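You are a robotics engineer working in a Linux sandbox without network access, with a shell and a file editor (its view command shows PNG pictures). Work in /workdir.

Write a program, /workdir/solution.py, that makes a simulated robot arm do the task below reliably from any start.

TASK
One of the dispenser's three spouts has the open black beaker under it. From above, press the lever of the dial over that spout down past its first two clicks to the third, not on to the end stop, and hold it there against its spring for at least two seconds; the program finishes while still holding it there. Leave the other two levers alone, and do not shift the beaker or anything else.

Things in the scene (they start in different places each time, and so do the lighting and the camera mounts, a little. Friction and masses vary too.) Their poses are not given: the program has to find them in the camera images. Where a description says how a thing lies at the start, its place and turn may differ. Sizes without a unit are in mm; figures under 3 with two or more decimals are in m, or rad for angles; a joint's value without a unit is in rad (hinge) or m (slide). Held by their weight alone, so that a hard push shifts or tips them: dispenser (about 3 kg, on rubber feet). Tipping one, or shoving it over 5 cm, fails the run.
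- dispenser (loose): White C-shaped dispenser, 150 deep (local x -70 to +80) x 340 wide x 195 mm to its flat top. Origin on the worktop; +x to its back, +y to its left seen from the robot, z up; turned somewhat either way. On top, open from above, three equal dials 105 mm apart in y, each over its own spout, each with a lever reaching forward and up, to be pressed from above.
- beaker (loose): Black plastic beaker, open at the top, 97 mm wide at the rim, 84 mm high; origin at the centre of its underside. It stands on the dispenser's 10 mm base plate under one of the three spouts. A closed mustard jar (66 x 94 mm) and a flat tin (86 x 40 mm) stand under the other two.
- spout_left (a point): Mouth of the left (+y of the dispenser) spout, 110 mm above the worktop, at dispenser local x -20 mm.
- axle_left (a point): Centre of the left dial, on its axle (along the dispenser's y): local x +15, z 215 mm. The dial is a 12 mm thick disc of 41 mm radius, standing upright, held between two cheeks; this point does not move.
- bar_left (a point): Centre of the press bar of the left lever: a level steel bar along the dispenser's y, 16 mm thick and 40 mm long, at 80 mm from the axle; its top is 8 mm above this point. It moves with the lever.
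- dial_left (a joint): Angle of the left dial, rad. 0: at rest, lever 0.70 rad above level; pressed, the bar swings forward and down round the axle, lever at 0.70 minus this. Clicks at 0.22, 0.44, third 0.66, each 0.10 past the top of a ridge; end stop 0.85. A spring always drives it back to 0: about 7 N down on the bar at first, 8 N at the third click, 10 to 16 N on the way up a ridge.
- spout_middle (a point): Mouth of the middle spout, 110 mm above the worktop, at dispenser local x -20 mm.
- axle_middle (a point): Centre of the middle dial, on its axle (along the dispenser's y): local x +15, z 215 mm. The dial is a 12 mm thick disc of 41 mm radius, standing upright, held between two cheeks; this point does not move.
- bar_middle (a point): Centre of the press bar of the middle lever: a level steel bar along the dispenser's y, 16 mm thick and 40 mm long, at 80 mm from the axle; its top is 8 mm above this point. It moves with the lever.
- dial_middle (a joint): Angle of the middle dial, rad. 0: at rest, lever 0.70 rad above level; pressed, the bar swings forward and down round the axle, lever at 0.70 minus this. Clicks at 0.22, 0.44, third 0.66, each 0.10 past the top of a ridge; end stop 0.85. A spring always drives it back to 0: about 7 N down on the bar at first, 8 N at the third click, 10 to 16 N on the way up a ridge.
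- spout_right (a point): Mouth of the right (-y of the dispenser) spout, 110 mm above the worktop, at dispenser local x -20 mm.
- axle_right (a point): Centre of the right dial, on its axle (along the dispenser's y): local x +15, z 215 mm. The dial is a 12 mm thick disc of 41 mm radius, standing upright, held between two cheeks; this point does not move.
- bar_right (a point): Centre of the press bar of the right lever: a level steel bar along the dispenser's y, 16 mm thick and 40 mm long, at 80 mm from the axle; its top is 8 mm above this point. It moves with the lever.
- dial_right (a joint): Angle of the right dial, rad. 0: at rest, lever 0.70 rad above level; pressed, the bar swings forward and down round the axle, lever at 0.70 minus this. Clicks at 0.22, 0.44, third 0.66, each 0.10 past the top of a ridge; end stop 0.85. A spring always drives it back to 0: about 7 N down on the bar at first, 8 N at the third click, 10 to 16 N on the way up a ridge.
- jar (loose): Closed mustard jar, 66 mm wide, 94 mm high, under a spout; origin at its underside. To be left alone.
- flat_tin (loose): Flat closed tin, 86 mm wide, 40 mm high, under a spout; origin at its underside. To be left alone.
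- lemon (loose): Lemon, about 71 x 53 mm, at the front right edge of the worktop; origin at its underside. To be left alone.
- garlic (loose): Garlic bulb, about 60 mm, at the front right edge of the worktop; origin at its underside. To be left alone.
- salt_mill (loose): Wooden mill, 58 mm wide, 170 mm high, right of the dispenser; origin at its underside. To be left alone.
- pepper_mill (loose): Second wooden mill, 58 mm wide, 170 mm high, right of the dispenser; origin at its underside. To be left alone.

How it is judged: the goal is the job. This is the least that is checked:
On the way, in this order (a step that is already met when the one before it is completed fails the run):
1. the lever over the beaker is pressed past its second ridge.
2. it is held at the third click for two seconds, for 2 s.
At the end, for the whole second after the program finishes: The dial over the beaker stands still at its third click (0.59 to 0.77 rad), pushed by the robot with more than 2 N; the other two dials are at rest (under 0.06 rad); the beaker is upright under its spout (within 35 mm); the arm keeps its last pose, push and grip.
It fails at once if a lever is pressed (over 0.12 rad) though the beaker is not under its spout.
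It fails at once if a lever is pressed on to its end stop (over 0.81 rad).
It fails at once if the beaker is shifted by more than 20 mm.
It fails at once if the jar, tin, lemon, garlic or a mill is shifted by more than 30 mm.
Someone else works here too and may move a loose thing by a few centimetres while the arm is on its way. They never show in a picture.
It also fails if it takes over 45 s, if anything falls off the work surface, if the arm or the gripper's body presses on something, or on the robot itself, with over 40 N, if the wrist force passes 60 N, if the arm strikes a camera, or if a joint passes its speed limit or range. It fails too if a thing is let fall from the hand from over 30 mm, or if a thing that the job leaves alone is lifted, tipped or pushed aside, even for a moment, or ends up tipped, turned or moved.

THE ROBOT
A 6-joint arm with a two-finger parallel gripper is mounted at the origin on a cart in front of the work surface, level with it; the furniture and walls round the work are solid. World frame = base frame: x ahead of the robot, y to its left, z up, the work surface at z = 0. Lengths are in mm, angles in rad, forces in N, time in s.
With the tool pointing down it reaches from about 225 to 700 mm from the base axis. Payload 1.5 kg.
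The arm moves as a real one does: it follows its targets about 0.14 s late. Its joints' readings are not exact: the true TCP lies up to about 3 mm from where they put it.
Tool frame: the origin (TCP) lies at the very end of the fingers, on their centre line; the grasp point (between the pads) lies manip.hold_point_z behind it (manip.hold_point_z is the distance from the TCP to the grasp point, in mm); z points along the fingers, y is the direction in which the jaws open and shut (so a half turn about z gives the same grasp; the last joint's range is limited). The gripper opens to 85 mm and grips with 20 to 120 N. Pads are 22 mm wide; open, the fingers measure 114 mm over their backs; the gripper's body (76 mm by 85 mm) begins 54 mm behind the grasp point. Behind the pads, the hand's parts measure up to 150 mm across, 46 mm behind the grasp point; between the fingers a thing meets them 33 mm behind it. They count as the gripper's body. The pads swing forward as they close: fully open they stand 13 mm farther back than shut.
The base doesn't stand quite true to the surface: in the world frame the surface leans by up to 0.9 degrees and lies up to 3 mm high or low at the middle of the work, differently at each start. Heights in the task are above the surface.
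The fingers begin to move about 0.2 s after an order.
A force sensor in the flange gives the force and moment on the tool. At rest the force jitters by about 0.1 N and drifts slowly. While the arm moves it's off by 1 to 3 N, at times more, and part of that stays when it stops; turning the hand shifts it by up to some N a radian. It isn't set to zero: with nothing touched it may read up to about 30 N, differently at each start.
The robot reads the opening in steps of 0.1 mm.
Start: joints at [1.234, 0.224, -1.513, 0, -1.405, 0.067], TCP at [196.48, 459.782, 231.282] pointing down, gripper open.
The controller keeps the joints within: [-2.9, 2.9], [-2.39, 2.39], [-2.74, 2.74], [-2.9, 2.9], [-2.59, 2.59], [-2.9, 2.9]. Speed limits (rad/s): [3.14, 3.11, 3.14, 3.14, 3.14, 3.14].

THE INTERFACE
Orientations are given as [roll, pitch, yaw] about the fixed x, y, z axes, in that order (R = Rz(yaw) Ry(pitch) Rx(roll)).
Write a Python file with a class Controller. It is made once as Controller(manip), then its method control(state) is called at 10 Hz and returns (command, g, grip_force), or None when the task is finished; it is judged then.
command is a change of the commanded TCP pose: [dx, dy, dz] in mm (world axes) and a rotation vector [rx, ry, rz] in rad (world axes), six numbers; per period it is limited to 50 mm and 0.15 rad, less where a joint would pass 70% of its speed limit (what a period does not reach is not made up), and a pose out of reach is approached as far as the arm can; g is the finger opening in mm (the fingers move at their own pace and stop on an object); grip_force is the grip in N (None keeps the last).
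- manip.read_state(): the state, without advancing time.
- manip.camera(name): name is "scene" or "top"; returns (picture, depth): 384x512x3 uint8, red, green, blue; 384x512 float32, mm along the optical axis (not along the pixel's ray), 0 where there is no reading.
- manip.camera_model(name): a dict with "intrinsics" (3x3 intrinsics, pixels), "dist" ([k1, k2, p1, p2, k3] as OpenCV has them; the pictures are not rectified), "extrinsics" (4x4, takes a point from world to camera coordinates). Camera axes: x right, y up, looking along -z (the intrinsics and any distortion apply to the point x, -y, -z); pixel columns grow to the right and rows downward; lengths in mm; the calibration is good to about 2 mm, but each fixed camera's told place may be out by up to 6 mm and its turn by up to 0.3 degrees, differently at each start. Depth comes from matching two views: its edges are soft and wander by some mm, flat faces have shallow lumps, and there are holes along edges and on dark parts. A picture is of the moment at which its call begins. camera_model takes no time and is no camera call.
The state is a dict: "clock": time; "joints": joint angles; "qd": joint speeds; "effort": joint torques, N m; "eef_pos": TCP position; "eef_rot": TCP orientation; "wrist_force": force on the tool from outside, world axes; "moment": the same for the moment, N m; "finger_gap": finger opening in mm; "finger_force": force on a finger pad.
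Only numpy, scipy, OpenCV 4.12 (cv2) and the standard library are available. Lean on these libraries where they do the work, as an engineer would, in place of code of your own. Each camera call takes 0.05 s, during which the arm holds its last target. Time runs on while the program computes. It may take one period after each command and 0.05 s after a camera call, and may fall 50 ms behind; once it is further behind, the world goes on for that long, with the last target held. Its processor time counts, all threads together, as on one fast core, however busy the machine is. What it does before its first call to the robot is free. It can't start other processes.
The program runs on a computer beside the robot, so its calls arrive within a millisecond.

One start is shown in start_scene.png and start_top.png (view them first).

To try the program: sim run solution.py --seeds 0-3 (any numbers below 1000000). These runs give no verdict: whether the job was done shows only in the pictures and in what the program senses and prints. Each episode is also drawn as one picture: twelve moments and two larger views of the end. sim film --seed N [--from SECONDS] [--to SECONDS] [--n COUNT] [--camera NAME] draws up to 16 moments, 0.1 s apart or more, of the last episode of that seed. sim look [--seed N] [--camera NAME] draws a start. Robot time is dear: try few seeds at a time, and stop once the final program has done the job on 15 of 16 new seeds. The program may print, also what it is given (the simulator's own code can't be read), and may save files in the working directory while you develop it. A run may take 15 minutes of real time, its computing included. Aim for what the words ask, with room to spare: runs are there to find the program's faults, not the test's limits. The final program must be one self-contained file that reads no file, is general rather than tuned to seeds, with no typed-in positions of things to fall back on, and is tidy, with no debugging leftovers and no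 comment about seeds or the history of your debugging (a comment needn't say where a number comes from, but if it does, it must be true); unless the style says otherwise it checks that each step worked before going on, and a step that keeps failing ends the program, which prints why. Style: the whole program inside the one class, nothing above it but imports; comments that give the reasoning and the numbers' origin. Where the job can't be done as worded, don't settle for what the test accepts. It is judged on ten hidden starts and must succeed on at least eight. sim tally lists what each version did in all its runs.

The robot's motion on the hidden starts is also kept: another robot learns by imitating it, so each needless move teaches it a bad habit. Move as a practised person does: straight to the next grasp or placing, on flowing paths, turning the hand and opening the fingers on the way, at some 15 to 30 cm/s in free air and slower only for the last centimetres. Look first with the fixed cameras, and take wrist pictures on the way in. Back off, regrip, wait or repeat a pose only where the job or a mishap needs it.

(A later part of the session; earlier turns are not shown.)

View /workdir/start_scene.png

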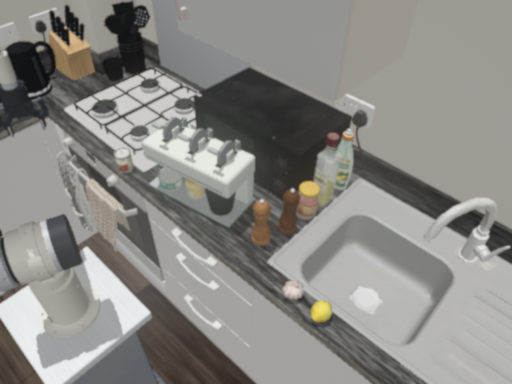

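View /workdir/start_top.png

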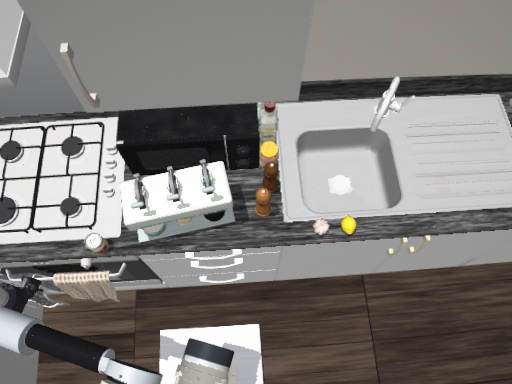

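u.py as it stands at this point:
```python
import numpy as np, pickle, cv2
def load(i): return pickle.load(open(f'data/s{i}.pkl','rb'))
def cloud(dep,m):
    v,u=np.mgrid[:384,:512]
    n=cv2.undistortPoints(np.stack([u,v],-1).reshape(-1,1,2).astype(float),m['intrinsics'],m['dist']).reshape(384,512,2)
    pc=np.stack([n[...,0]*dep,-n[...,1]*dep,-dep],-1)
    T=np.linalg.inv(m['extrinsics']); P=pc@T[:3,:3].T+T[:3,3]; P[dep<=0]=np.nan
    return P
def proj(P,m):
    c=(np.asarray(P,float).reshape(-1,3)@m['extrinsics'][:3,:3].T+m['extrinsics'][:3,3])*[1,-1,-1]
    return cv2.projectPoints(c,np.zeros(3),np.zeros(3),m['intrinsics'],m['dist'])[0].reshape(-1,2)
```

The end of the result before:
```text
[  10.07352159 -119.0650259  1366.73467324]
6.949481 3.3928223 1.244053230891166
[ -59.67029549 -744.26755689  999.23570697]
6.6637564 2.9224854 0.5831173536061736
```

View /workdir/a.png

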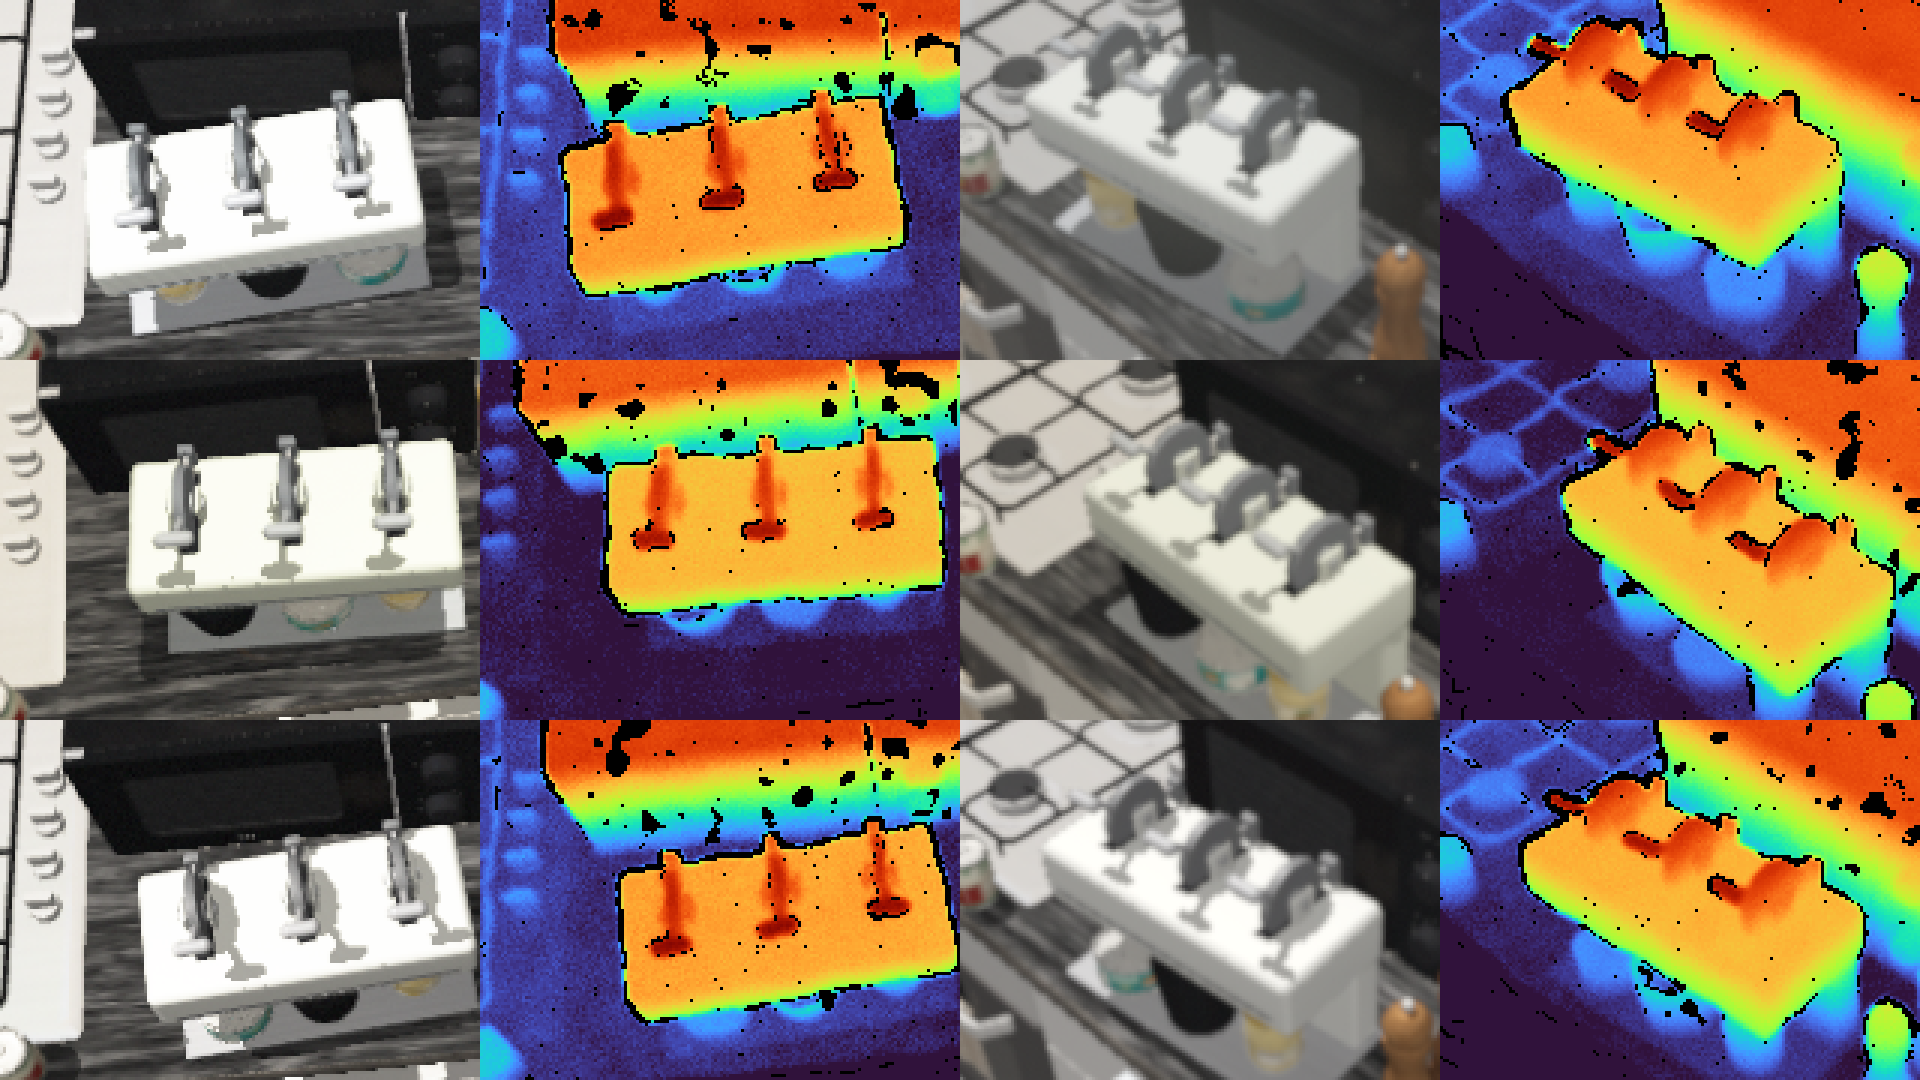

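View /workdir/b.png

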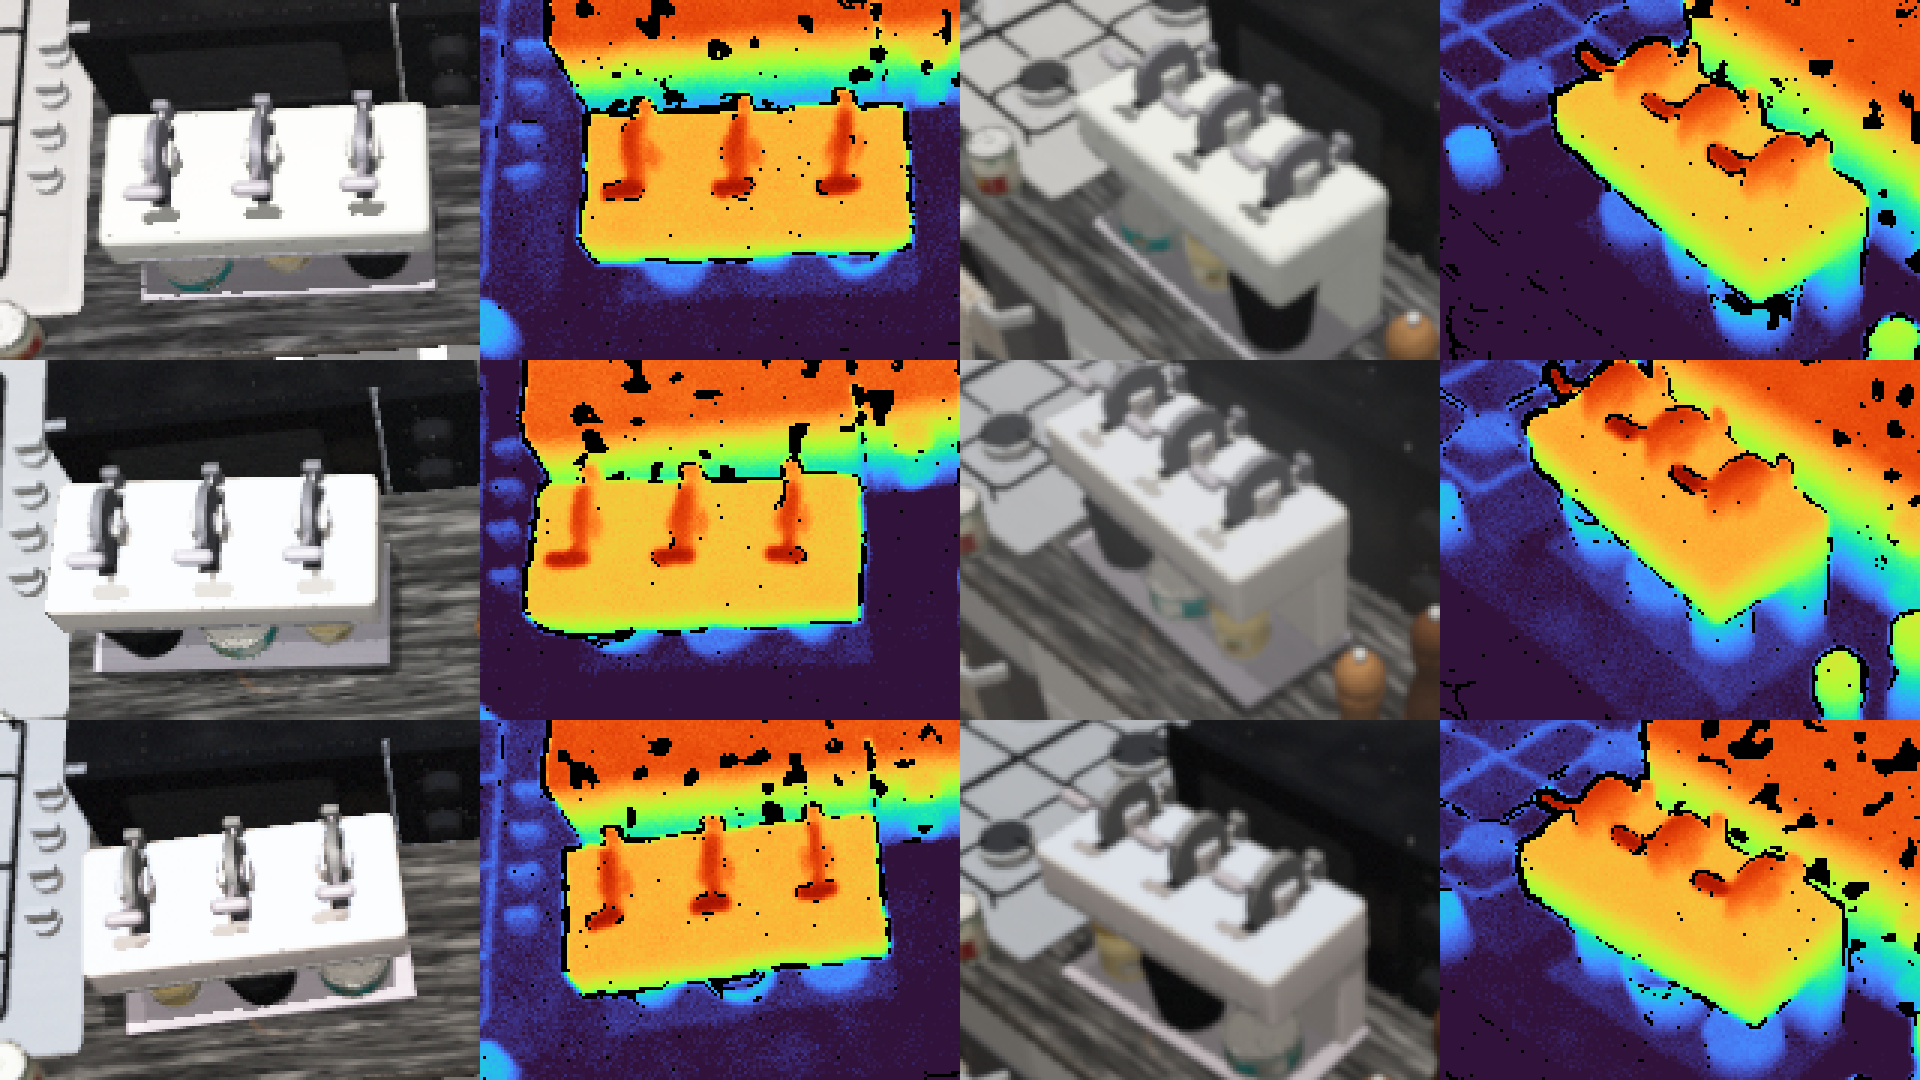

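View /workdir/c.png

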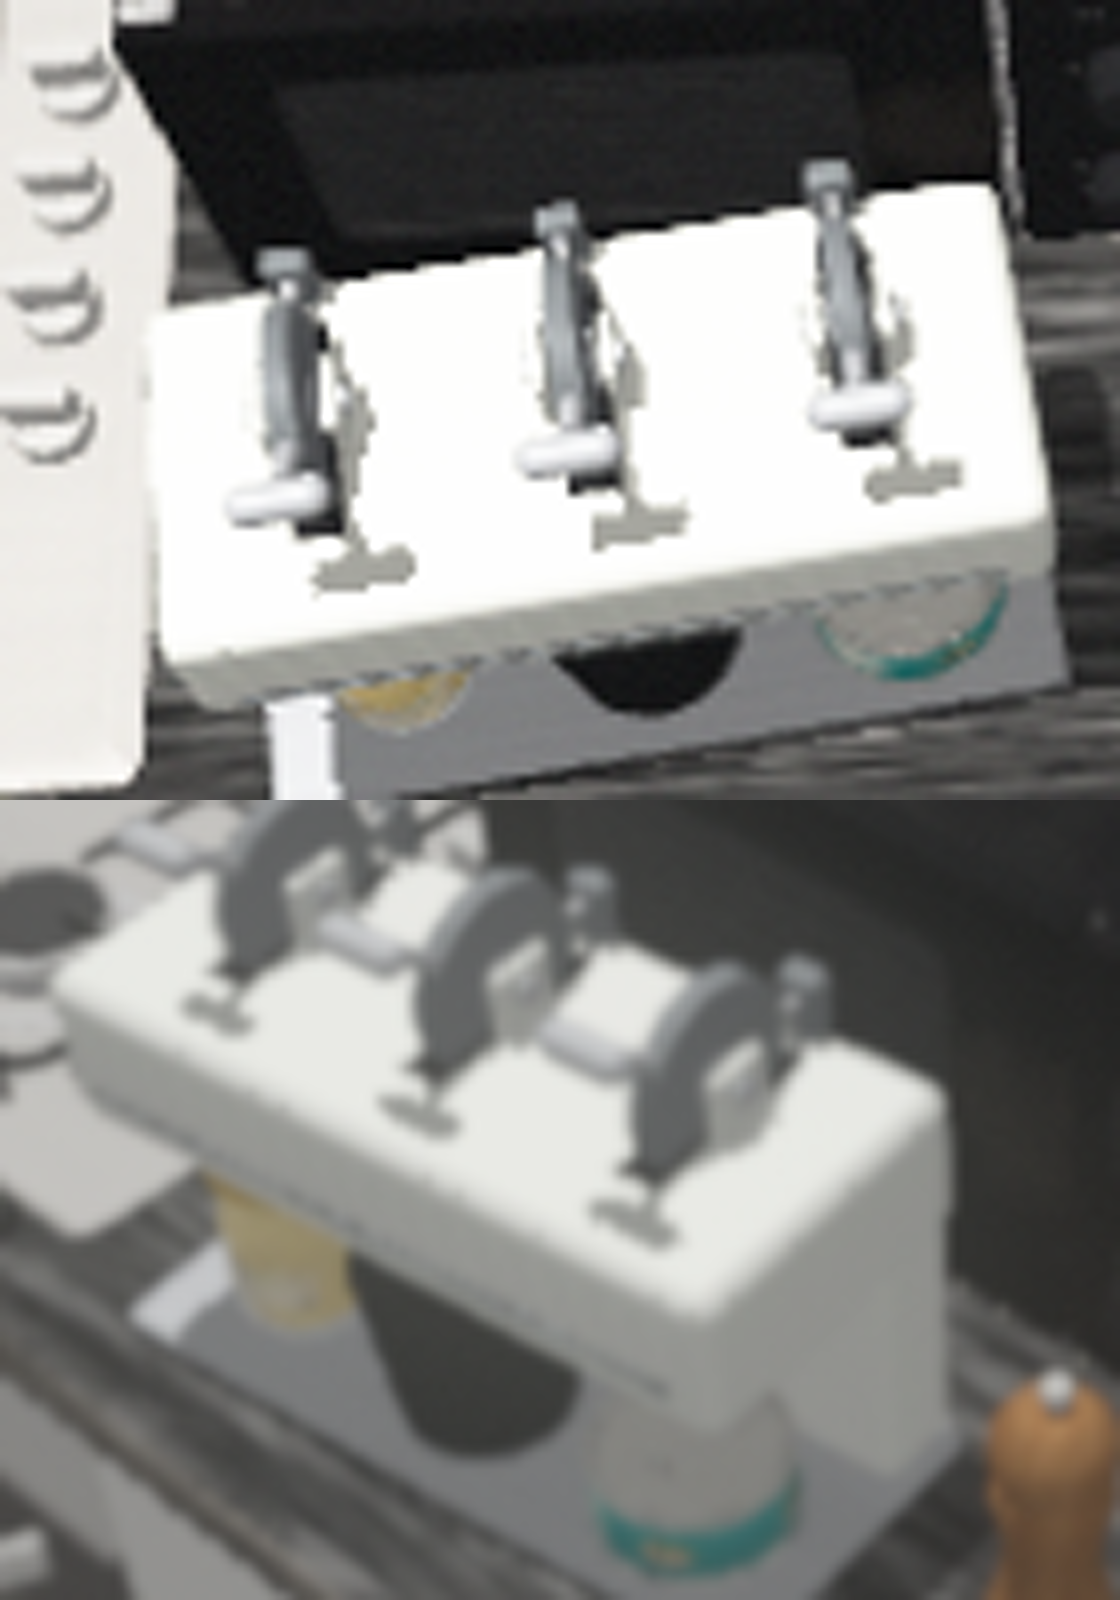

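```bash
cd /workdir; cat > v2.py <<'E'
from u import *
np.set_printoptions(precision=1,suppress=True)
rows=[]
for i in range(6):
    d=load(i); r=[]
    for n in ('top','scene'):
        im,dep=d[n][0]; P=cloud(dep,d[n+'_m'])
        m=((abs(P[...,2]-195)<14)&(im.min(-1)>130)&(P[...,0]>250)&(P[...,0]<800)).astype('u1')
        k,l,s,c=cv2.connectedComponentsWithStats(m); j=1+s[1:,4].argmax(); Q=P[l==j]
        rc=cv2.minAreaRect(Q[:,:2].astype('f4')); print(i,n,np.array(rc[0]),np.array(rc[1]),round(rc[2],1),np.median(Q[:,2]))
        if n=='top':
            a=np.radians((rc[2]+45)%90-45); c0=np.array([*rc[0],0]); R=np.array([[np.cos(a),-np.sin(a),0],[np.sin(a),np.cos(a),0],[0,0,1]])
        A=np.full((400,500+800,3),60,'u1')
        for im,dep in d[n]:
            L=(cloud(dep,d[n+'_m'])-c0)@R+[5,0,0]; ok=(abs(L[...,0])<110)&(abs(L[...,1])<190)&(L[...,2]>110)&(L[...,2]<299)
            q=L[ok]; A[((300-q[:,2])*2).astype(int),(250+2*q[:,0]).astype(int)]=im[ok]
            q=q[(q[:,2]>185)&(abs(q[:,0])<99)]; q=q[np.argsort(q[:,2])]
            A[(200-2*q[:,0]).astype(int),(900-2*q[:,1]).astype(int)]=cv2.applyColorMap(((q[:,2]-160)*1.8).astype('u1'),cv2.COLORMAP_TURBO)[:,0]
        for ang in (0.7,):cv2.circle(A,(int(250+2*(15-80*np.cos(ang))),int(2*(85-80*np.sin(ang)))),16,(0,0,255))
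        cv2.circle(A,(280,170),82,(0,0,255))
        r.append(A)
    rows.append(np.hstack(r))
cv2.imwrite('a.png',np.vstack(rows[:4]))
d=load(0);A=np.zeros((1000,2000,3),'u1')+np.array([80,30,30],'u1')
for n in ('top','scene'):
    im,dep=d[n][0];P=cloud(dep,d[n+'_m']);ok=(P[...,0]>-100)&(P[...,0]<899)&(P[...,1]>-250)&(P[...,1]<700)&(P[...,2]>-40)&(P[...,2]<940)
    q=P[ok];c=im[ok][:,::-1]
    for j in np.argsort(q[:,2]):
        cv2.circle(A,(int(q[j,0]+100),int(950-q[j,2])),1,c[j].tolist(),-1)
        cv2.circle(A,(int(q[j,0]+1100),int(720-q[j,1])),1,c[j].tolist(),-1)
cv2.imwrite('b.png',A)
E
python3 v2.py
```

View /workdir/a.png

View /workdir/b.png

```text
0 top [546.7  77.9] [162.  338.2] 6.2 204.60442281751216
0 scene [541.6  82.5] [159.5 359.2] 6.6 201.43880617330763
1 top [555.   15.4] [338.8 150.3] 87.9 193.76296068533804
1 scene [561.1   7.5] [345.9 153.5] 87.7 193.18041255988692
2 top [524.6  12.8] [158.3 336.4] 4.7 202.75004317257003
2 scene [515.2  18.2] [157.7 350.4] 5.7 195.5191297168077
3 top [541.1  53.5] [338.1 153.1] 87.0 195.4838282996102
3 scene [539.8  57. ] [343.4 148.6] 89.3 188.65976102098455
4 top [571.1  95. ] [336.8 149.2] 84.4 189.22856595177473
4 scene [563.2  95.2] [345.  154.8] 88.2 198.6948197900382
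5 top [566.1  74.4] [154.9 332.2] 2.2 195.34338581144812
5 scene [565.1  81.7] [151.6 349.8] 3.4 192.70579365389142
```

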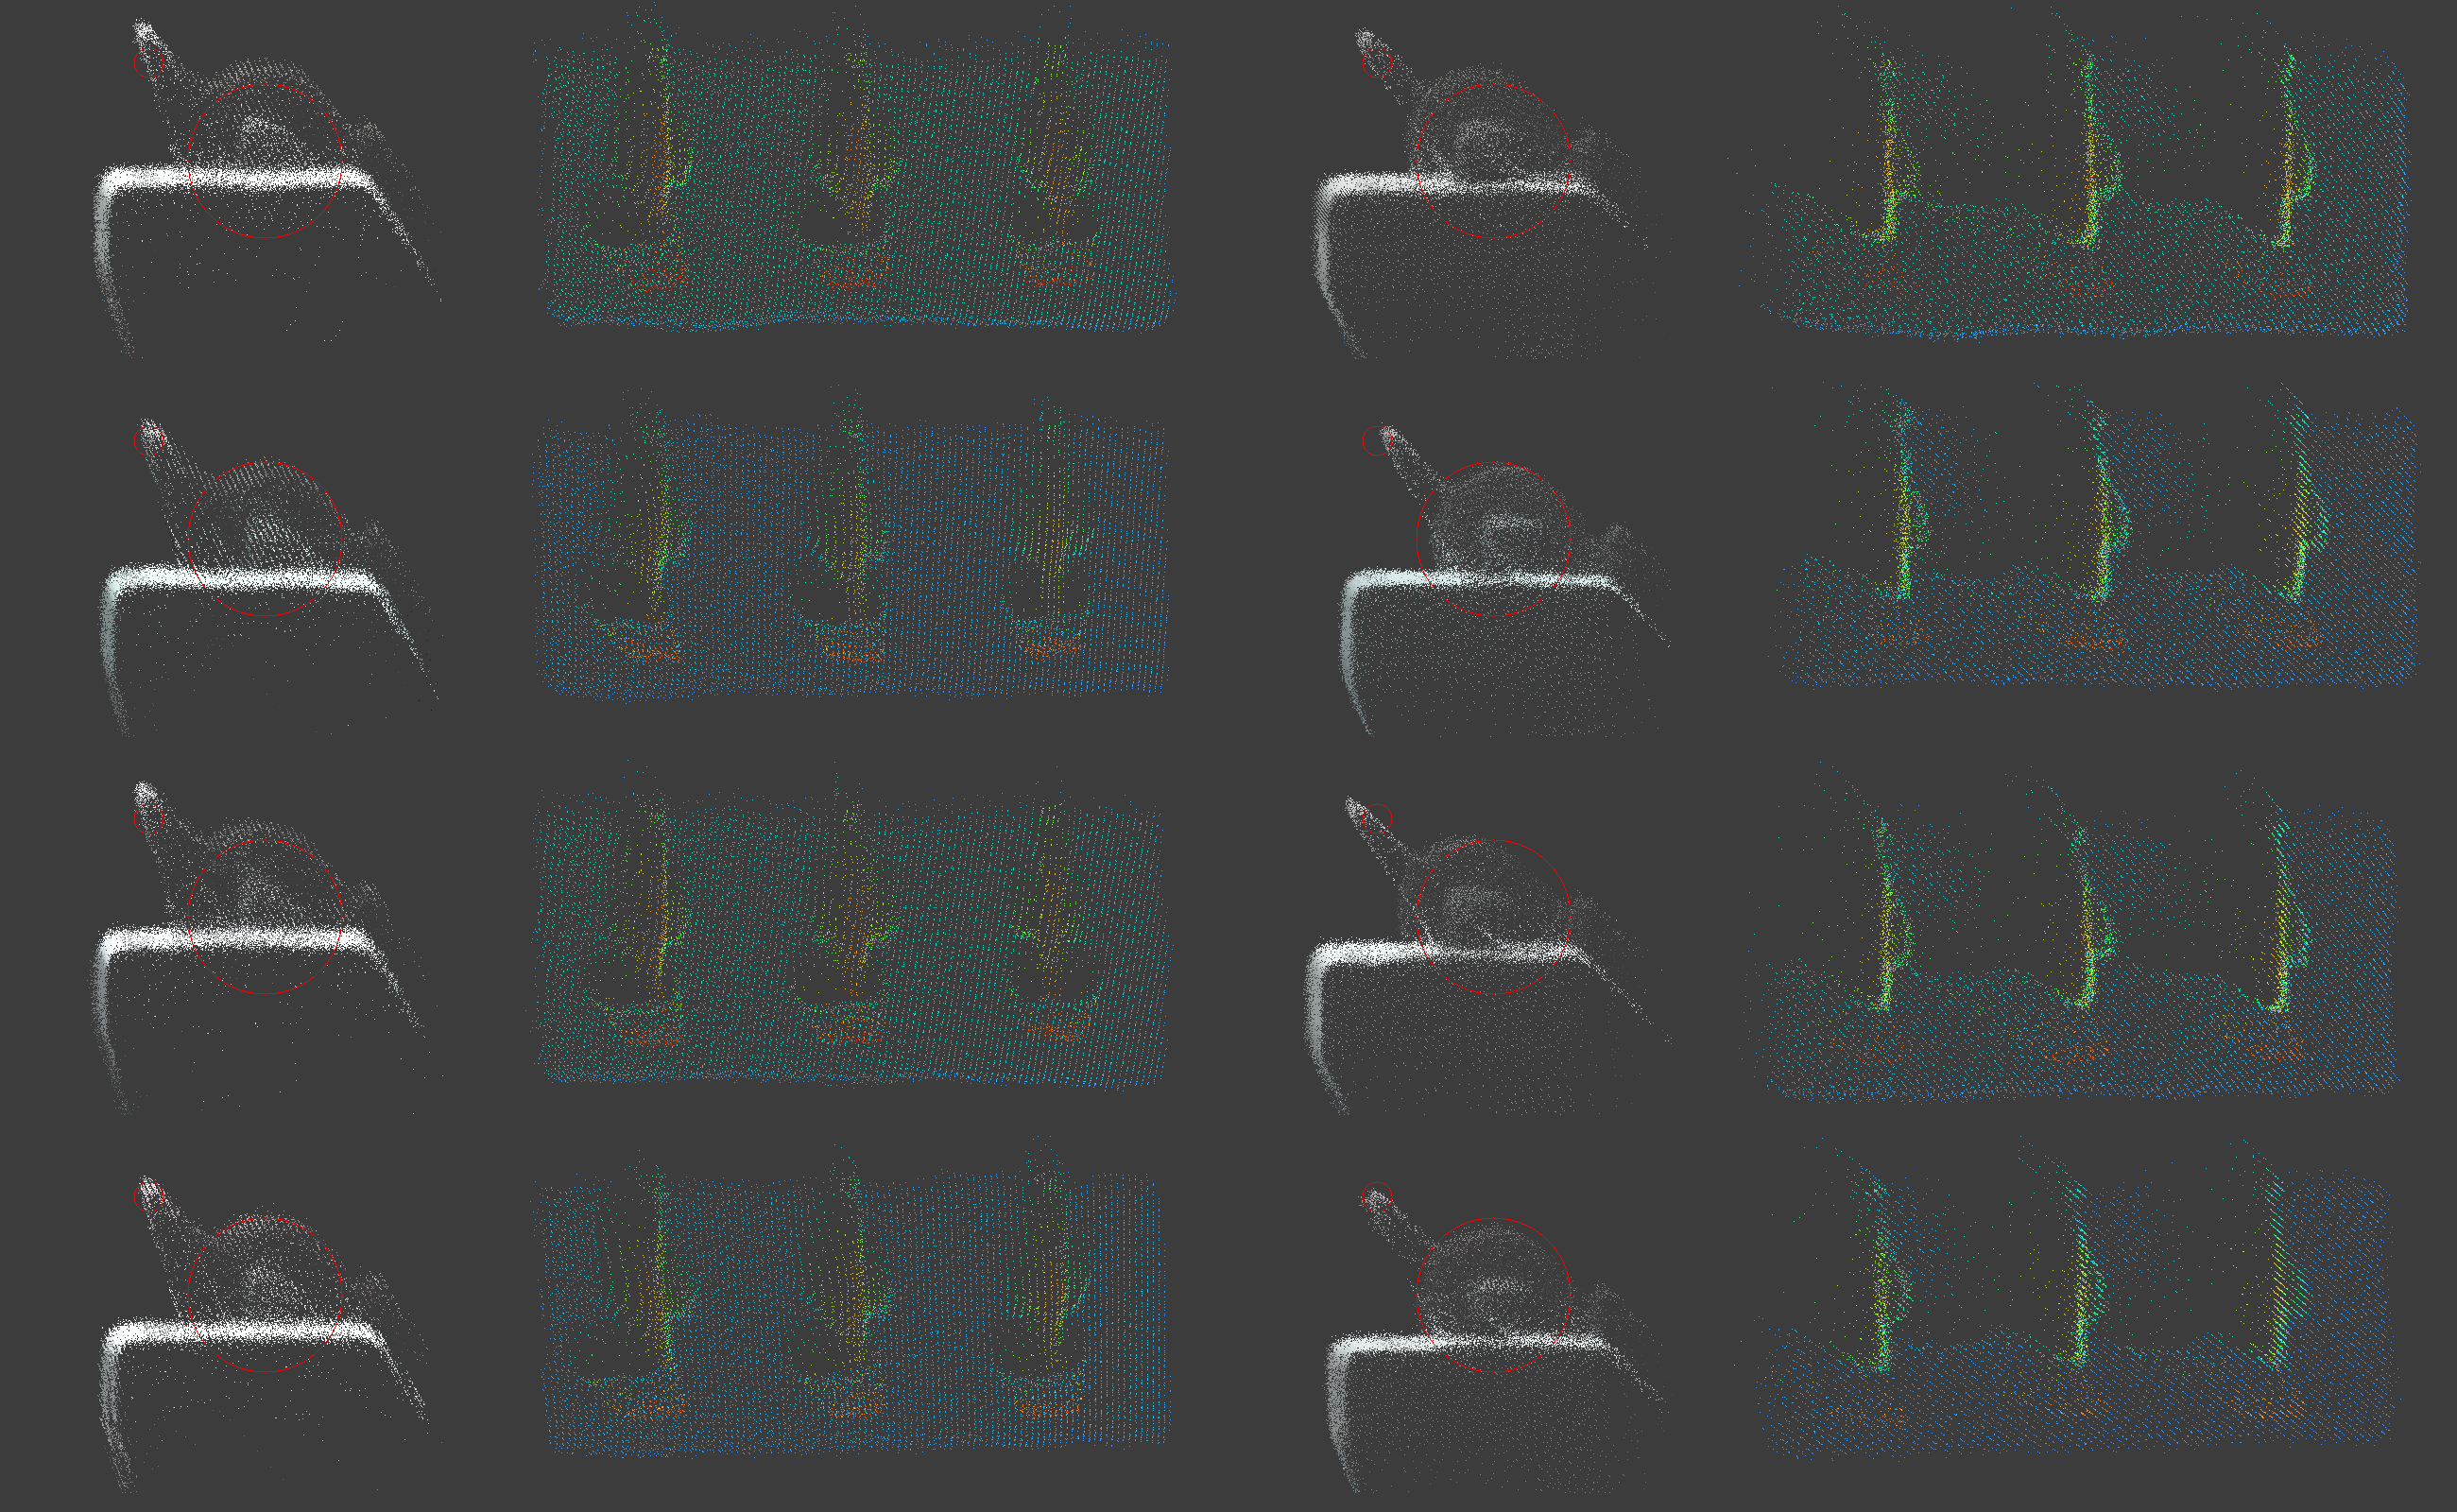

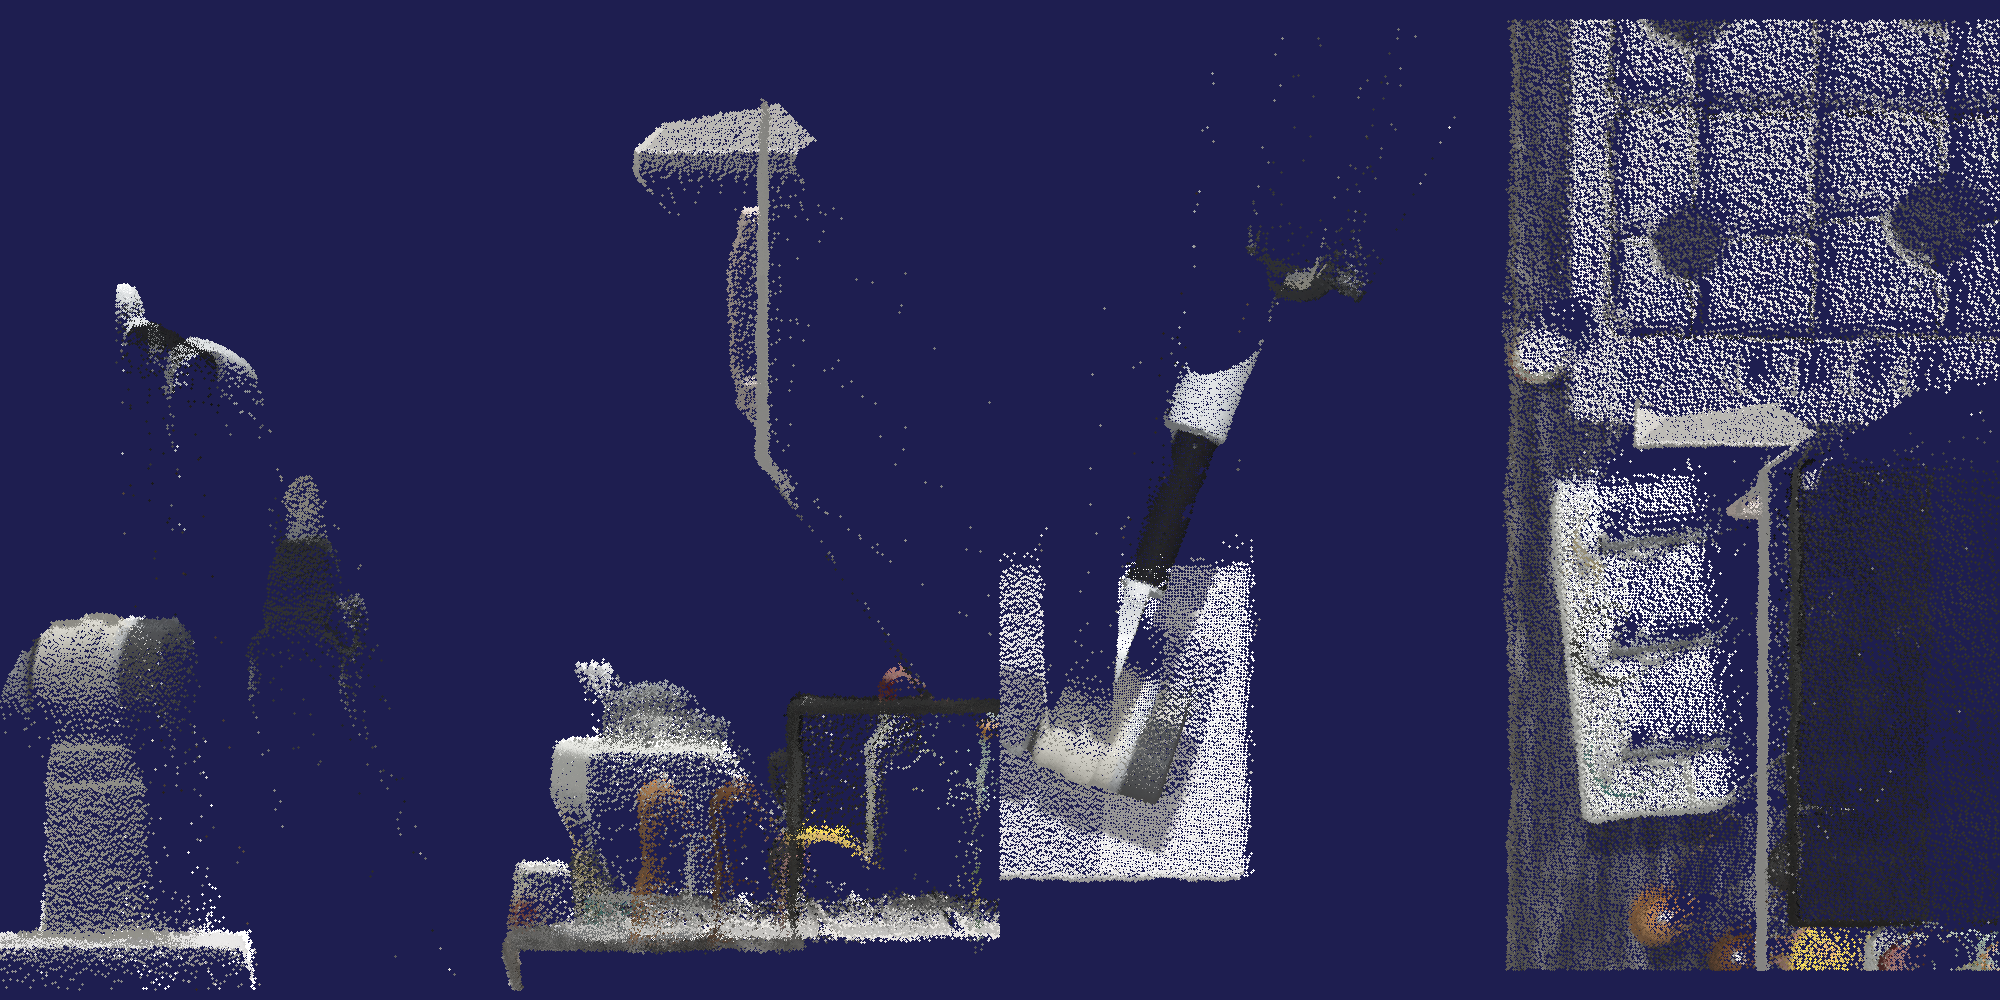

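```bash
cd /workdir; cat > solution.py <<'E'
import cv2
import numpy as np
from scipy.optimize import least_squares
from scipy.spatial.transform import Rotation


class Controller:
    FRONT, BACK, HALF_WIDTH, TOP = -70.0, 80.0, 170.0, 195.0
    AXLE_X, AXLE_Z, SPOUT_X = 15.0, 215.0, -20.0
    DIAL_PITCH, DIAL_RADIUS = 105.0, 41.0
    DIALS = {"left": DIAL_PITCH, "middle": 0.0, "right": -DIAL_PITCH}
    LEVER, BAR_RADIUS, REST_SLOPE = 80.0, 8.0, 0.70
    THIRD_CLICK = 0.66
    CAMERAS = ("top", "scene")
    PERIOD = 0.1
    GRIP = 60

    class Abort(Exception):
        pass

    def __init__(self, manip):
        self.manip = manip
        self.templates = self.make_templates()
        self.models = {name: manip.camera_model(name) for name in self.CAMERAS}
        self.rays = {name: self.pixel_rays(model) for name, model in self.models.items()}
        self.steps = self.job()

    def control(self, state):
        self.state = state
        try:
            return next(self.steps), 0.0, self.GRIP
        except StopIteration:
            return None
        except self.Abort as why:
            print("Stopped:", why)
            return None

    @staticmethod
    def turn(yaw):
        return Rotation.from_euler("z", yaw).as_matrix()

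    def to_world(self, pose, local):
        return np.asarray(local) @ self.turn(pose[3]).T + pose[:3]

    def to_local(self, pose, world):
        return (world - pose[:3]) @ self.turn(pose[3])

    def bar_centre(self, dial_y, angle):
        slope = self.REST_SLOPE - angle
        return np.array([self.AXLE_X - self.LEVER * np.cos(slope), dial_y,
                         self.AXLE_Z + self.LEVER * np.sin(slope)])

    @staticmethod
    def pixel_rays(model):
        pixels = np.mgrid[:512, :384].T.reshape(-1, 1, 2).astype(np.float32)
        flat = cv2.undistortPoints(pixels, model["intrinsics"], model["dist"]).reshape(-1, 2)
        placed = np.linalg.inv(model["extrinsics"])
        rays = np.c_[flat[:, 0], -flat[:, 1], -np.ones(len(flat))] @ placed[:3, :3].T
        return placed[:3, 3], rays.reshape(384, 512, 3).astype(np.float32)

    def view(self, camera):
        picture, depth = self.manip.camera(camera)
        origin, rays = self.rays[camera]
        height = origin[2] + depth * rays[..., 2]
        keep = (depth > 0) & (height > self.TOP - 40) & (height < self.TOP + 100)
        points = origin + depth[keep, None] * rays[keep]
        return picture, points, picture[keep].min(axis=1)

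    CELL = 5.0
    MAP_CORNER = np.array([150.0, -600.0])
    MAP_SHAPE = (150, 240)

    def make_templates(self):
        cells = np.moveaxis(np.mgrid[-36:37, -46:47], 0, -1) * self.CELL
        templates = []
        for yaw in np.arange(-0.5, 0.51, 0.05):
            x, y = np.moveaxis(cells @ self.turn(yaw)[:2, :2], -1, 0)
            outside = np.maximum.reduce([self.FRONT - x, x - self.BACK, abs(y) - self.HALF_WIDTH])
            templates.append((yaw, (np.clip(-outside / self.CELL, -1, 1) * (outside < 25)).astype(np.float32)))
        return templates

    def rough_pose(self, points, whiteness):
        top = points[(abs(points[:, 2] - self.TOP) < 16) & (whiteness > 110)]
        cells = np.round((top[:, :2] - self.MAP_CORNER) / self.CELL).astype(int)
        cells = cells[((cells >= 0) & (cells < self.MAP_SHAPE)).all(axis=1)]
        plan = np.zeros(self.MAP_SHAPE, np.float32)
        plan[tuple(cells.T)] = 1
        matches = []
        for yaw, template in self.templates:
            _, score, _, (column, row) = cv2.minMaxLoc(cv2.matchTemplate(plan, template, cv2.TM_CCORR))
            centre = np.array([row, column]) + np.array(template.shape) // 2
            matches.append((score, *(self.MAP_CORNER + self.CELL * centre), 0.0, yaw))
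        return np.array(max(matches)[1:])

    def surface_distance(self, local):
        def solid(*excess):
            excess = np.array(excess)
            return np.linalg.norm(np.maximum(excess, 0), axis=0) + np.minimum(excess.max(axis=0), 0)
        x, y, z = local.T
        head = solid(np.maximum(self.FRONT - x, x - self.BACK) + 6, abs(y) - self.HALF_WIDTH + 6, z - self.TOP + 6) - 6
        aside = abs(y - self.DIAL_PITCH * np.clip(np.round(y / self.DIAL_PITCH), -1, 1))
        disc = solid(np.hypot(x - self.AXLE_X, z - self.AXLE_Z) - self.DIAL_RADIUS, aside - 6)
        bar_x, _, bar_z = self.bar_centre(0, 0)
        bar = solid(np.hypot(x - bar_x, z - bar_z) - self.BAR_RADIUS, aside - 20)
        return np.minimum.reduce([head, disc, bar])

    def locate(self, points, whiteness):
        pose = self.rough_pose(points, whiteness)
        near = points[abs(self.surface_distance(self.to_local(pose, points))) < 16]
        if len(near) < 1000:
            return None
        near = near[::len(near) // 1000]
        fit = least_squares(lambda p: self.surface_distance(self.to_local(p, near)), pose,
                            loss="soft_l1", f_scale=1.5, x_scale=[1, 1, 1, 0.01], ftol=1e-4, max_nfev=15)
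        self.q=(len(near),np.mean(abs(fit.fun) < 4),fit.nfev)
        return fit.x if np.mean(abs(fit.fun) < 4) > 0.6 else None

    def project(self, camera, world):
        model = self.models[camera]
        seen = (world @ model["extrinsics"][:3, :3].T + model["extrinsics"][:3, 3]) * [1, -1, -1]
        pixels, _ = cv2.projectPoints(seen, np.zeros(3), np.zeros(3), model["intrinsics"], model["dist"])
        return np.clip(np.round(pixels[:, 0]).astype(int), 0, [511, 383]).T

    def shades(self, camera, picture, pose):
        patch = np.mgrid[-32:-21:5, -15:16:5, 18:39:5].reshape(3, -1).T
        shades = []
        for dial_y in self.DIALS.values():
            columns, rows = self.project(camera, self.to_world(pose, patch + [self.SPOUT_X, dial_y, 0]))
            shades.append(np.median(picture[rows, columns].max(axis=1)))
        return np.array(shades)

    def job(self):
        yield
E
cat > t1.py <<'E'
from u import *
import time
from solution import Controller
np.set_printoptions(precision=2,suppress=True)
cv2.setNumThreads(1)
class M:
    def __init__(s,d): s.d=d; s.k=0
    def camera_model(s,n): return s.d[n+'_m']
    def camera(s,n): return s.d[n][s.k]
for i in range(6):
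    m=M(load(i)); t=time.process_time(); c=Controller(m); print('init',time.process_time()-t)
    for n in c.CAMERAS:
        for m.k in range(3):
            t=time.process_time(); pic,P,w=c.view(n); p=c.locate(P,w); t=time.process_time()-t
            L=c.to_local(p,P); b=L[(L[:,2]>265)&(abs(L[:,0]+46)<20)&(abs(L[:,1])<150)]; b[:,1]-=105*np.round(b[:,1]/105)
            print(i,n,p*[1,1,1,57.3],np.array(c.q),'%.3f'%t,c.shades(n,pic,p),b.mean(0)-c.bar_centre(0,0))
E
python3 t1.py
```

```text
init 0.10786275999999995
0 top [541.66  74.28  10.6    5.91] [1001.      0.79    7.  ] 0.106 [146.  22. 141.] [-1.16 -1.93  4.94]
0 top [541.87  75.38  10.89   5.8 ] [1008.     0.8    6. ] 0.079 [148.  23. 143.] [-1.48 -2.84  4.63]
0 top [541.82  73.91  10.8    5.82] [1013.      0.81    7.  ] 0.079 [147.  23. 142.] [-1.55 -0.63  4.91]
0 scene [537.18  75.96   7.99   6.49] [1103.      0.83    7.  ] 0.094 [141.  59. 124.] [-0.37 -2.55  4.08]
0 scene [537.41  75.63   7.66   6.33] [1098.      0.81    8.  ] 0.051 [141.  59. 123.] [-0.3  -1.85  4.  ]
0 scene [536.89  75.56   7.82   6.19] [1101.      0.85   15.  ] 0.028 [141.  59. 120.] [-0.53 -2.5   4.13]
init 0.10319635000000016
1 top [553.02  14.81  -0.83  -1.77] [1023.      0.81    6.  ] 0.078 [ 19. 149. 141.] [-0.36 -0.56  5.08]
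1 top [552.33  14.2   -1.06  -1.62] [1025.      0.79    5.  ] 0.065 [ 18. 148. 141.] [-0.35  0.53  5.65]
1 top [552.82  14.88  -1.11  -1.56] [1016.      0.79    5.  ] 0.065 [ 18. 148. 141.] [-0.27 -0.12  4.91]
1 scene [557.53  -1.07  -1.45  -1.78] [1142.      0.79    6.  ] 0.080 [ 23. 143. 147.] [-1.28  6.73  4.05]
1 scene [558.42   7.62  -0.94  -1.93] [1145.      0.87    7.  ] 0.080 [ 23. 142. 150.] [-1.02 -1.78  3.89]
1 scene [558.57   7.34  -1.11  -2.34] [1140.      0.86    6.  ] 0.024 [ 23. 142. 150.] [-1.52 -2.99  4.37]
init 0.10923799999999995
2 top [518.82  10.23   8.32   4.33] [1243.      0.77    7.  ] 0.078 [140.  17. 128.] [-0.39  0.99  4.68]
2 top [519.04  12.36   8.55   4.28] [1244.      0.79    8.  ] 0.092 [140.  17. 128.] [-0.8  -3.48  4.51]
2 top [519.33  12.16   8.55   4.2 ] [1233.      0.78    8.  ] 0.078 [140.  17. 128.] [-1.08 -1.69  5.  ]
2 scene [510.81  14.26   1.48   5.3 ] [1152.      0.82    6.  ] 0.079 [138.  23. 145.] [-1.96 -2.36  3.5 ]
2 scene [511.08  13.99   1.58   5.15] [1157.      0.82    7.  ] 0.086 [138.  24. 146.] [-2.69 -2.43  4.23]
2 scene [510.41  13.49   1.22   5.86] [1156.     0.8    7. ] 0.022 [136.  24. 147.] [-3.01 -1.23  3.74]
init 0.10714814000000006
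3 top [539.35  53.19   0.83  -1.97] [1224.      0.79    6.  ] 0.082 [121. 113.  19.] [-2.51 -1.09  3.42]
3 top [539.4   52.46   0.44  -1.51] [1235.      0.79    5.  ] 0.076 [121. 113.  20.] [-2.38  0.    3.64]
3 top [539.38  53.47   0.2   -1.57] [1229.      0.79    5.  ] 0.065 [121. 114.  19.] [-2.05 -1.39  4.01]
3 scene [538.66  57.49  -5.61  -1.56] [1036.      0.84    9.  ] 0.094 [109. 113.  22.] [-3.94 -2.25  3.57]
3 scene [539.05  57.04  -5.26  -1.39] [1045.      0.84   10.  ] 0.097 [110. 114.  21.] [-4.45 -2.45  3.49]
3 scene [538.66  57.6   -5.52  -1.71] [1040.      0.84    8.  ] 0.022 [110. 113.  21.] [-3.79 -3.16  4.08]
init 0.11188812000000015
4 top [569.14  95.91  -5.61  -5.35] [1007.     0.8    7. ] 0.067 [ 15. 169. 135.] [ 0.37 -1.29  5.37]
4 top [569.7   95.96  -5.19  -5.46] [1005.      0.76    6.  ] 0.074 [ 16. 171. 136.] [0.3  0.04 5.07]
4 top [569.71  94.59  -5.42  -5.31] [1245.      0.78    7.  ] 0.078 [ 15. 167. 134.] [0.71 0.33 5.67]
4 scene [565.27  95.26   4.42  -5.17] [1035.      0.85    6.  ] 0.091 [ 53. 138. 127.] [ 0.43 -2.79  4.4 ]
4 scene [565.35  95.65   4.7   -5.1 ] [1045.      0.85    6.  ] 0.079 [ 53. 139. 126.] [-0.31 -3.1   3.38]
4 scene [565.6   95.69   5.07  -5.5 ] [1037.      0.85    7.  ] 0.021 [ 53. 140. 126.] [-0.65 -3.29  3.83]
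init 0.10792669000000021
5 top [562.24  74.13   0.63   2.43] [1186.      0.78    7.  ] 0.080 [115.  14. 153.] [-1.17 -0.9   4.1 ]
5 top [562.5   74.73   0.59   2.26] [1193.      0.71    5.  ] 0.066 [108.  13. 154.] [-2.64 -1.5   4.69]
5 top [562.02  74.71   0.66   2.61] [1187.      0.76    7.  ] 0.079 [117.  12. 154.] [-1.94 -1.84  4.64]
5 scene [563.45  78.09  -1.44   2.96] [1054.      0.83    8.  ] 0.092 [112.  12. 109.] [-2.82 -1.03  3.59]
5 scene [563.2   77.52  -1.4    3.02] [1058.      0.83    8.  ] 0.084 [112.  11. 108.] [-3.02 -0.37  4.02]
5 scene [563.27  77.74  -1.16   2.73] [1056.     0.8    8. ] 0.022 [111.  12. 108.] [-2.88 -0.32  3.61]
```

```bash
cd /workdir; python3 - <<'E'
s=open('solution.py').read()
s=s.replace("""        disc = solid(np.hypot(x - self.AXLE_X, z - self.AXLE_Z) - self.DIAL_RADIUS, aside - 6)
""","").replace("np.minimum.reduce([head, disc, bar])","np.minimum(head, bar)")
s=s.replace("near = near[::len(near) // 1000]","""on_bar = near[:, 2] > self.TOP + 40
        near = np.vstack([near[on_bar], near[~on_bar][::4]])""")
s=s.replace("""        return np.array(max(matches)[1:])""","""        pose = np.array(max(matches)[1:])
        pose[2] = np.median(top[:, 2]) - self.TOP
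        return pose""")
s=s.replace("CELL = 5.0","CELL = 8.0").replace("(150, 240)","(90, 150)").replace("-36:37, -46:47","-22:23, -28:29").replace("0.51, 0.05","0.51, 0.0625")
open('solution.py','w').write(s)
E
python3 t1.py; python3 -m cProfile -s tottime t1.py | grep -A12 tottime
```

```text
init 0.11563339000000006
0 top [541.45  78.81  10.85   6.05] [1285.      0.79    7.  ] 0.051 [148.  22. 142.] [-1.58 -6.34  4.8 ]
0 top [541.71  78.98  11.21   5.77] [1272.      0.81    5.  ] 0.048 [148.  22. 142.] [-1.83 -6.3   4.42]
0 top [542.11  78.93  11.07   5.86] [1300.      0.79    6.  ] 0.049 [148.  22. 143.] [-2.5  -5.59  4.81]
0 scene [537.06  75.9    7.99   6.58] [971.     0.84   9.  ] 0.061 [137.  59. 124.] [-0.27 -2.42  4.08]
0 scene [537.36  75.84   7.9    6.49] [955.     0.81  10.  ] 0.064 [141.  59. 124.] [-0.28 -1.87  3.83]
0 scene [536.88  75.2    8.01   6.25] [980.     0.84   9.  ] 0.064 [141.  59. 120.] [-0.45 -1.98  4.09]
init 0.12873151999999988
1 top [553.49  17.95  -1.01  -1.85] [1258.      0.81    5.  ] 0.035 [ 19. 149. 146.] [-0.75 -3.77  5.26]
1 top [553.11  16.42  -0.87  -1.78] [1271.      0.78    5.  ] 0.047 [ 18. 149. 142.] [-1.06 -1.84  5.46]
1 top [553.38  18.55  -1.12  -1.62] [1258.      0.79    5.  ] 0.046 [ 19. 149. 147.] [-0.74 -3.86  4.92]
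1 scene [557.94   7.93  -1.09  -1.8 ] [1016.      0.86    8.  ] 0.061 [ 23. 141. 150.] [-1.47 -2.17  3.76]
1 scene [558.63   8.27  -0.65  -2.04] [1011.      0.84    6.  ] 0.049 [ 23. 142. 150.] [-1.27 -2.53  3.67]
1 scene [558.67   8.04  -0.72  -2.35] [1019.      0.84    6.  ] 0.062 [ 23. 142. 150.] [-1.66 -4.17  4.13]
init 0.13745604999999994
2 top [518.61  17.09   8.31   4.28] [1247.      0.77    4.  ] 0.033 [141.  17. 130.] [-0.7  -5.92  4.69]
2 top [519.1   16.26   8.51   4.41] [1247.      0.79    4.  ] 0.034 [141.  17. 130.] [-1.16 -7.25  4.55]
2 top [519.51  15.03   8.77   3.99] [1242.      0.77    6.  ] 0.047 [140.  18. 129.] [-1.54 -4.9   4.89]
2 scene [510.96  16.68   1.82   5.68] [1021.      0.83    7.  ] 0.048 [137.  23. 145.] [-2.53 -4.45  3.22]
2 scene [510.92  16.68   1.73   5.4 ] [1024.      0.83    6.  ] 0.059 [138.  24. 146.] [-2.84 -4.91  4.07]
2 scene [510.29  16.86   1.74   5.87] [1032.      0.81    7.  ] 0.063 [137.  24. 146.] [-3.29 -4.8   3.27]
init 0.17126467000000023
3 top [540.06  57.34   0.59  -2.02] [1194.     0.8    4. ] 0.047 [121. 111.  19.] [-2.95 -5.4   3.46]
3 top [539.77  56.76   0.39  -1.77] [1195.      0.79    6.  ] 0.047 [121. 113.  20.] [-2.62 -4.52  3.69]
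3 top [540.04  57.75   0.45  -1.85] [1203.      0.79    4.  ] 0.045 [121. 110.  19.] [-2.63 -5.98  3.98]
3 scene [538.76  58.5   -5.47  -1.36] [921.     0.81   6.  ] 0.059 [110. 113.  21.] [-4.15 -3.09  3.42]
3 scene [538.92  58.16  -4.93  -1.44] [919.    0.8   5. ] 0.059 [110. 113.  21.] [-4.3  -3.99  3.34]
3 scene [538.64  58.45  -5.01  -1.67] [911.     0.82   8.  ] 0.062 [109. 113.  21.] [-3.79 -4.34  4.01]
init 0.1920435199999999
4 top [570.04  98.84  -5.41  -5.4 ] [1232.      0.81    6.  ] 0.049 [ 15. 167. 136.] [-0.32 -4.08  5.36]
4 top [570.44  99.69  -5.18  -5.54] [1223.     0.8    5. ] 0.047 [ 17. 175. 136.] [-0.08 -3.81  5.05]
4 top [570.51  98.71  -5.21  -5.41] [1225.      0.78    4.  ] 0.047 [ 16. 167. 138.] [ 0.06 -4.03  5.63]
4 scene [565.6   96.44   4.81  -5.27] [901.     0.83   6.  ] 0.063 [ 53. 139. 126.] [ 0.28 -4.35  4.1 ]
4 scene [565.43  96.09   5.09  -5.16] [918.     0.82   6.  ] 0.049 [ 53. 139. 126.] [-0.64 -3.6   3.3 ]
4 scene [566.    96.89   5.34  -5.32] [906.     0.83   6.  ] 0.049 [ 53. 140. 126.] [-1.   -4.53  3.64]
init 0.15799320999999988
5 top [562.39  80.1    0.7    2.48] [1171.      0.78    6.  ] 0.048 [115.  15. 154.] [-1.58 -6.81  4.03]
5 top [562.67  80.49   0.58   2.19] [1164.      0.74    8.  ] 0.061 [110.  13. 154.] [-3.02 -7.31  4.7 ]
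5 top [562.18  79.84   0.86   2.37] [1168.      0.76    7.  ] 0.048 [115.  14. 154.] [-2.36 -7.15  4.49]
5 scene [563.34  79.73  -1.14   3.06] [930.     0.81   6.  ] 0.048 [112.  12. 111.] [-3.08 -2.54  3.61]
5 scene [563.44  78.86  -0.98   3.08] [937.     0.81   6.  ] 0.049 [111.  11. 111.] [-3.46 -1.53  3.68]
5 scene [563.69  78.58  -0.83   2.67] [935.     0.79   7.  ] 0.050 [111.  12. 109.] [-3.41 -1.72  3.43]
   ncalls  tottime  percall  cumtime  percall filename:lineno(function)
       12    0.194    0.016    0.194    0.016 {undistortPoints}
      612    0.095    0.000    0.095    0.000 {matchTemplate}
       36    0.077    0.002    0.104    0.003 solution.py:61(view)
     1049    0.056    0.000    0.133    0.000 solution.py:97(surface_distance)
     7019    0.047    0.000    0.047    0.000 {method 'reduce' of 'numpy.ufunc' objects}
    88/85    0.045    0.001    0.048    0.001 {built-in method _imp.create_dynamic}
      488    0.044    0.000    0.044    0.000 {built-in method marshal.loads}
     1085    0.026    0.000    0.043    0.000 solution.py:45(to_local)
     2098    0.023    0.000    0.060    0.000 solution.py:98(solid)
     3226    0.020    0.000    0.030    0.000 _linalg.py:2623(norm)
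    88/56    0.016    0.000    0.193    0.003 {built-in method _imp.exec_dynamic}
       36    0.016    0.000    0.124    0.003 solution.py:82(rough_pose)
```

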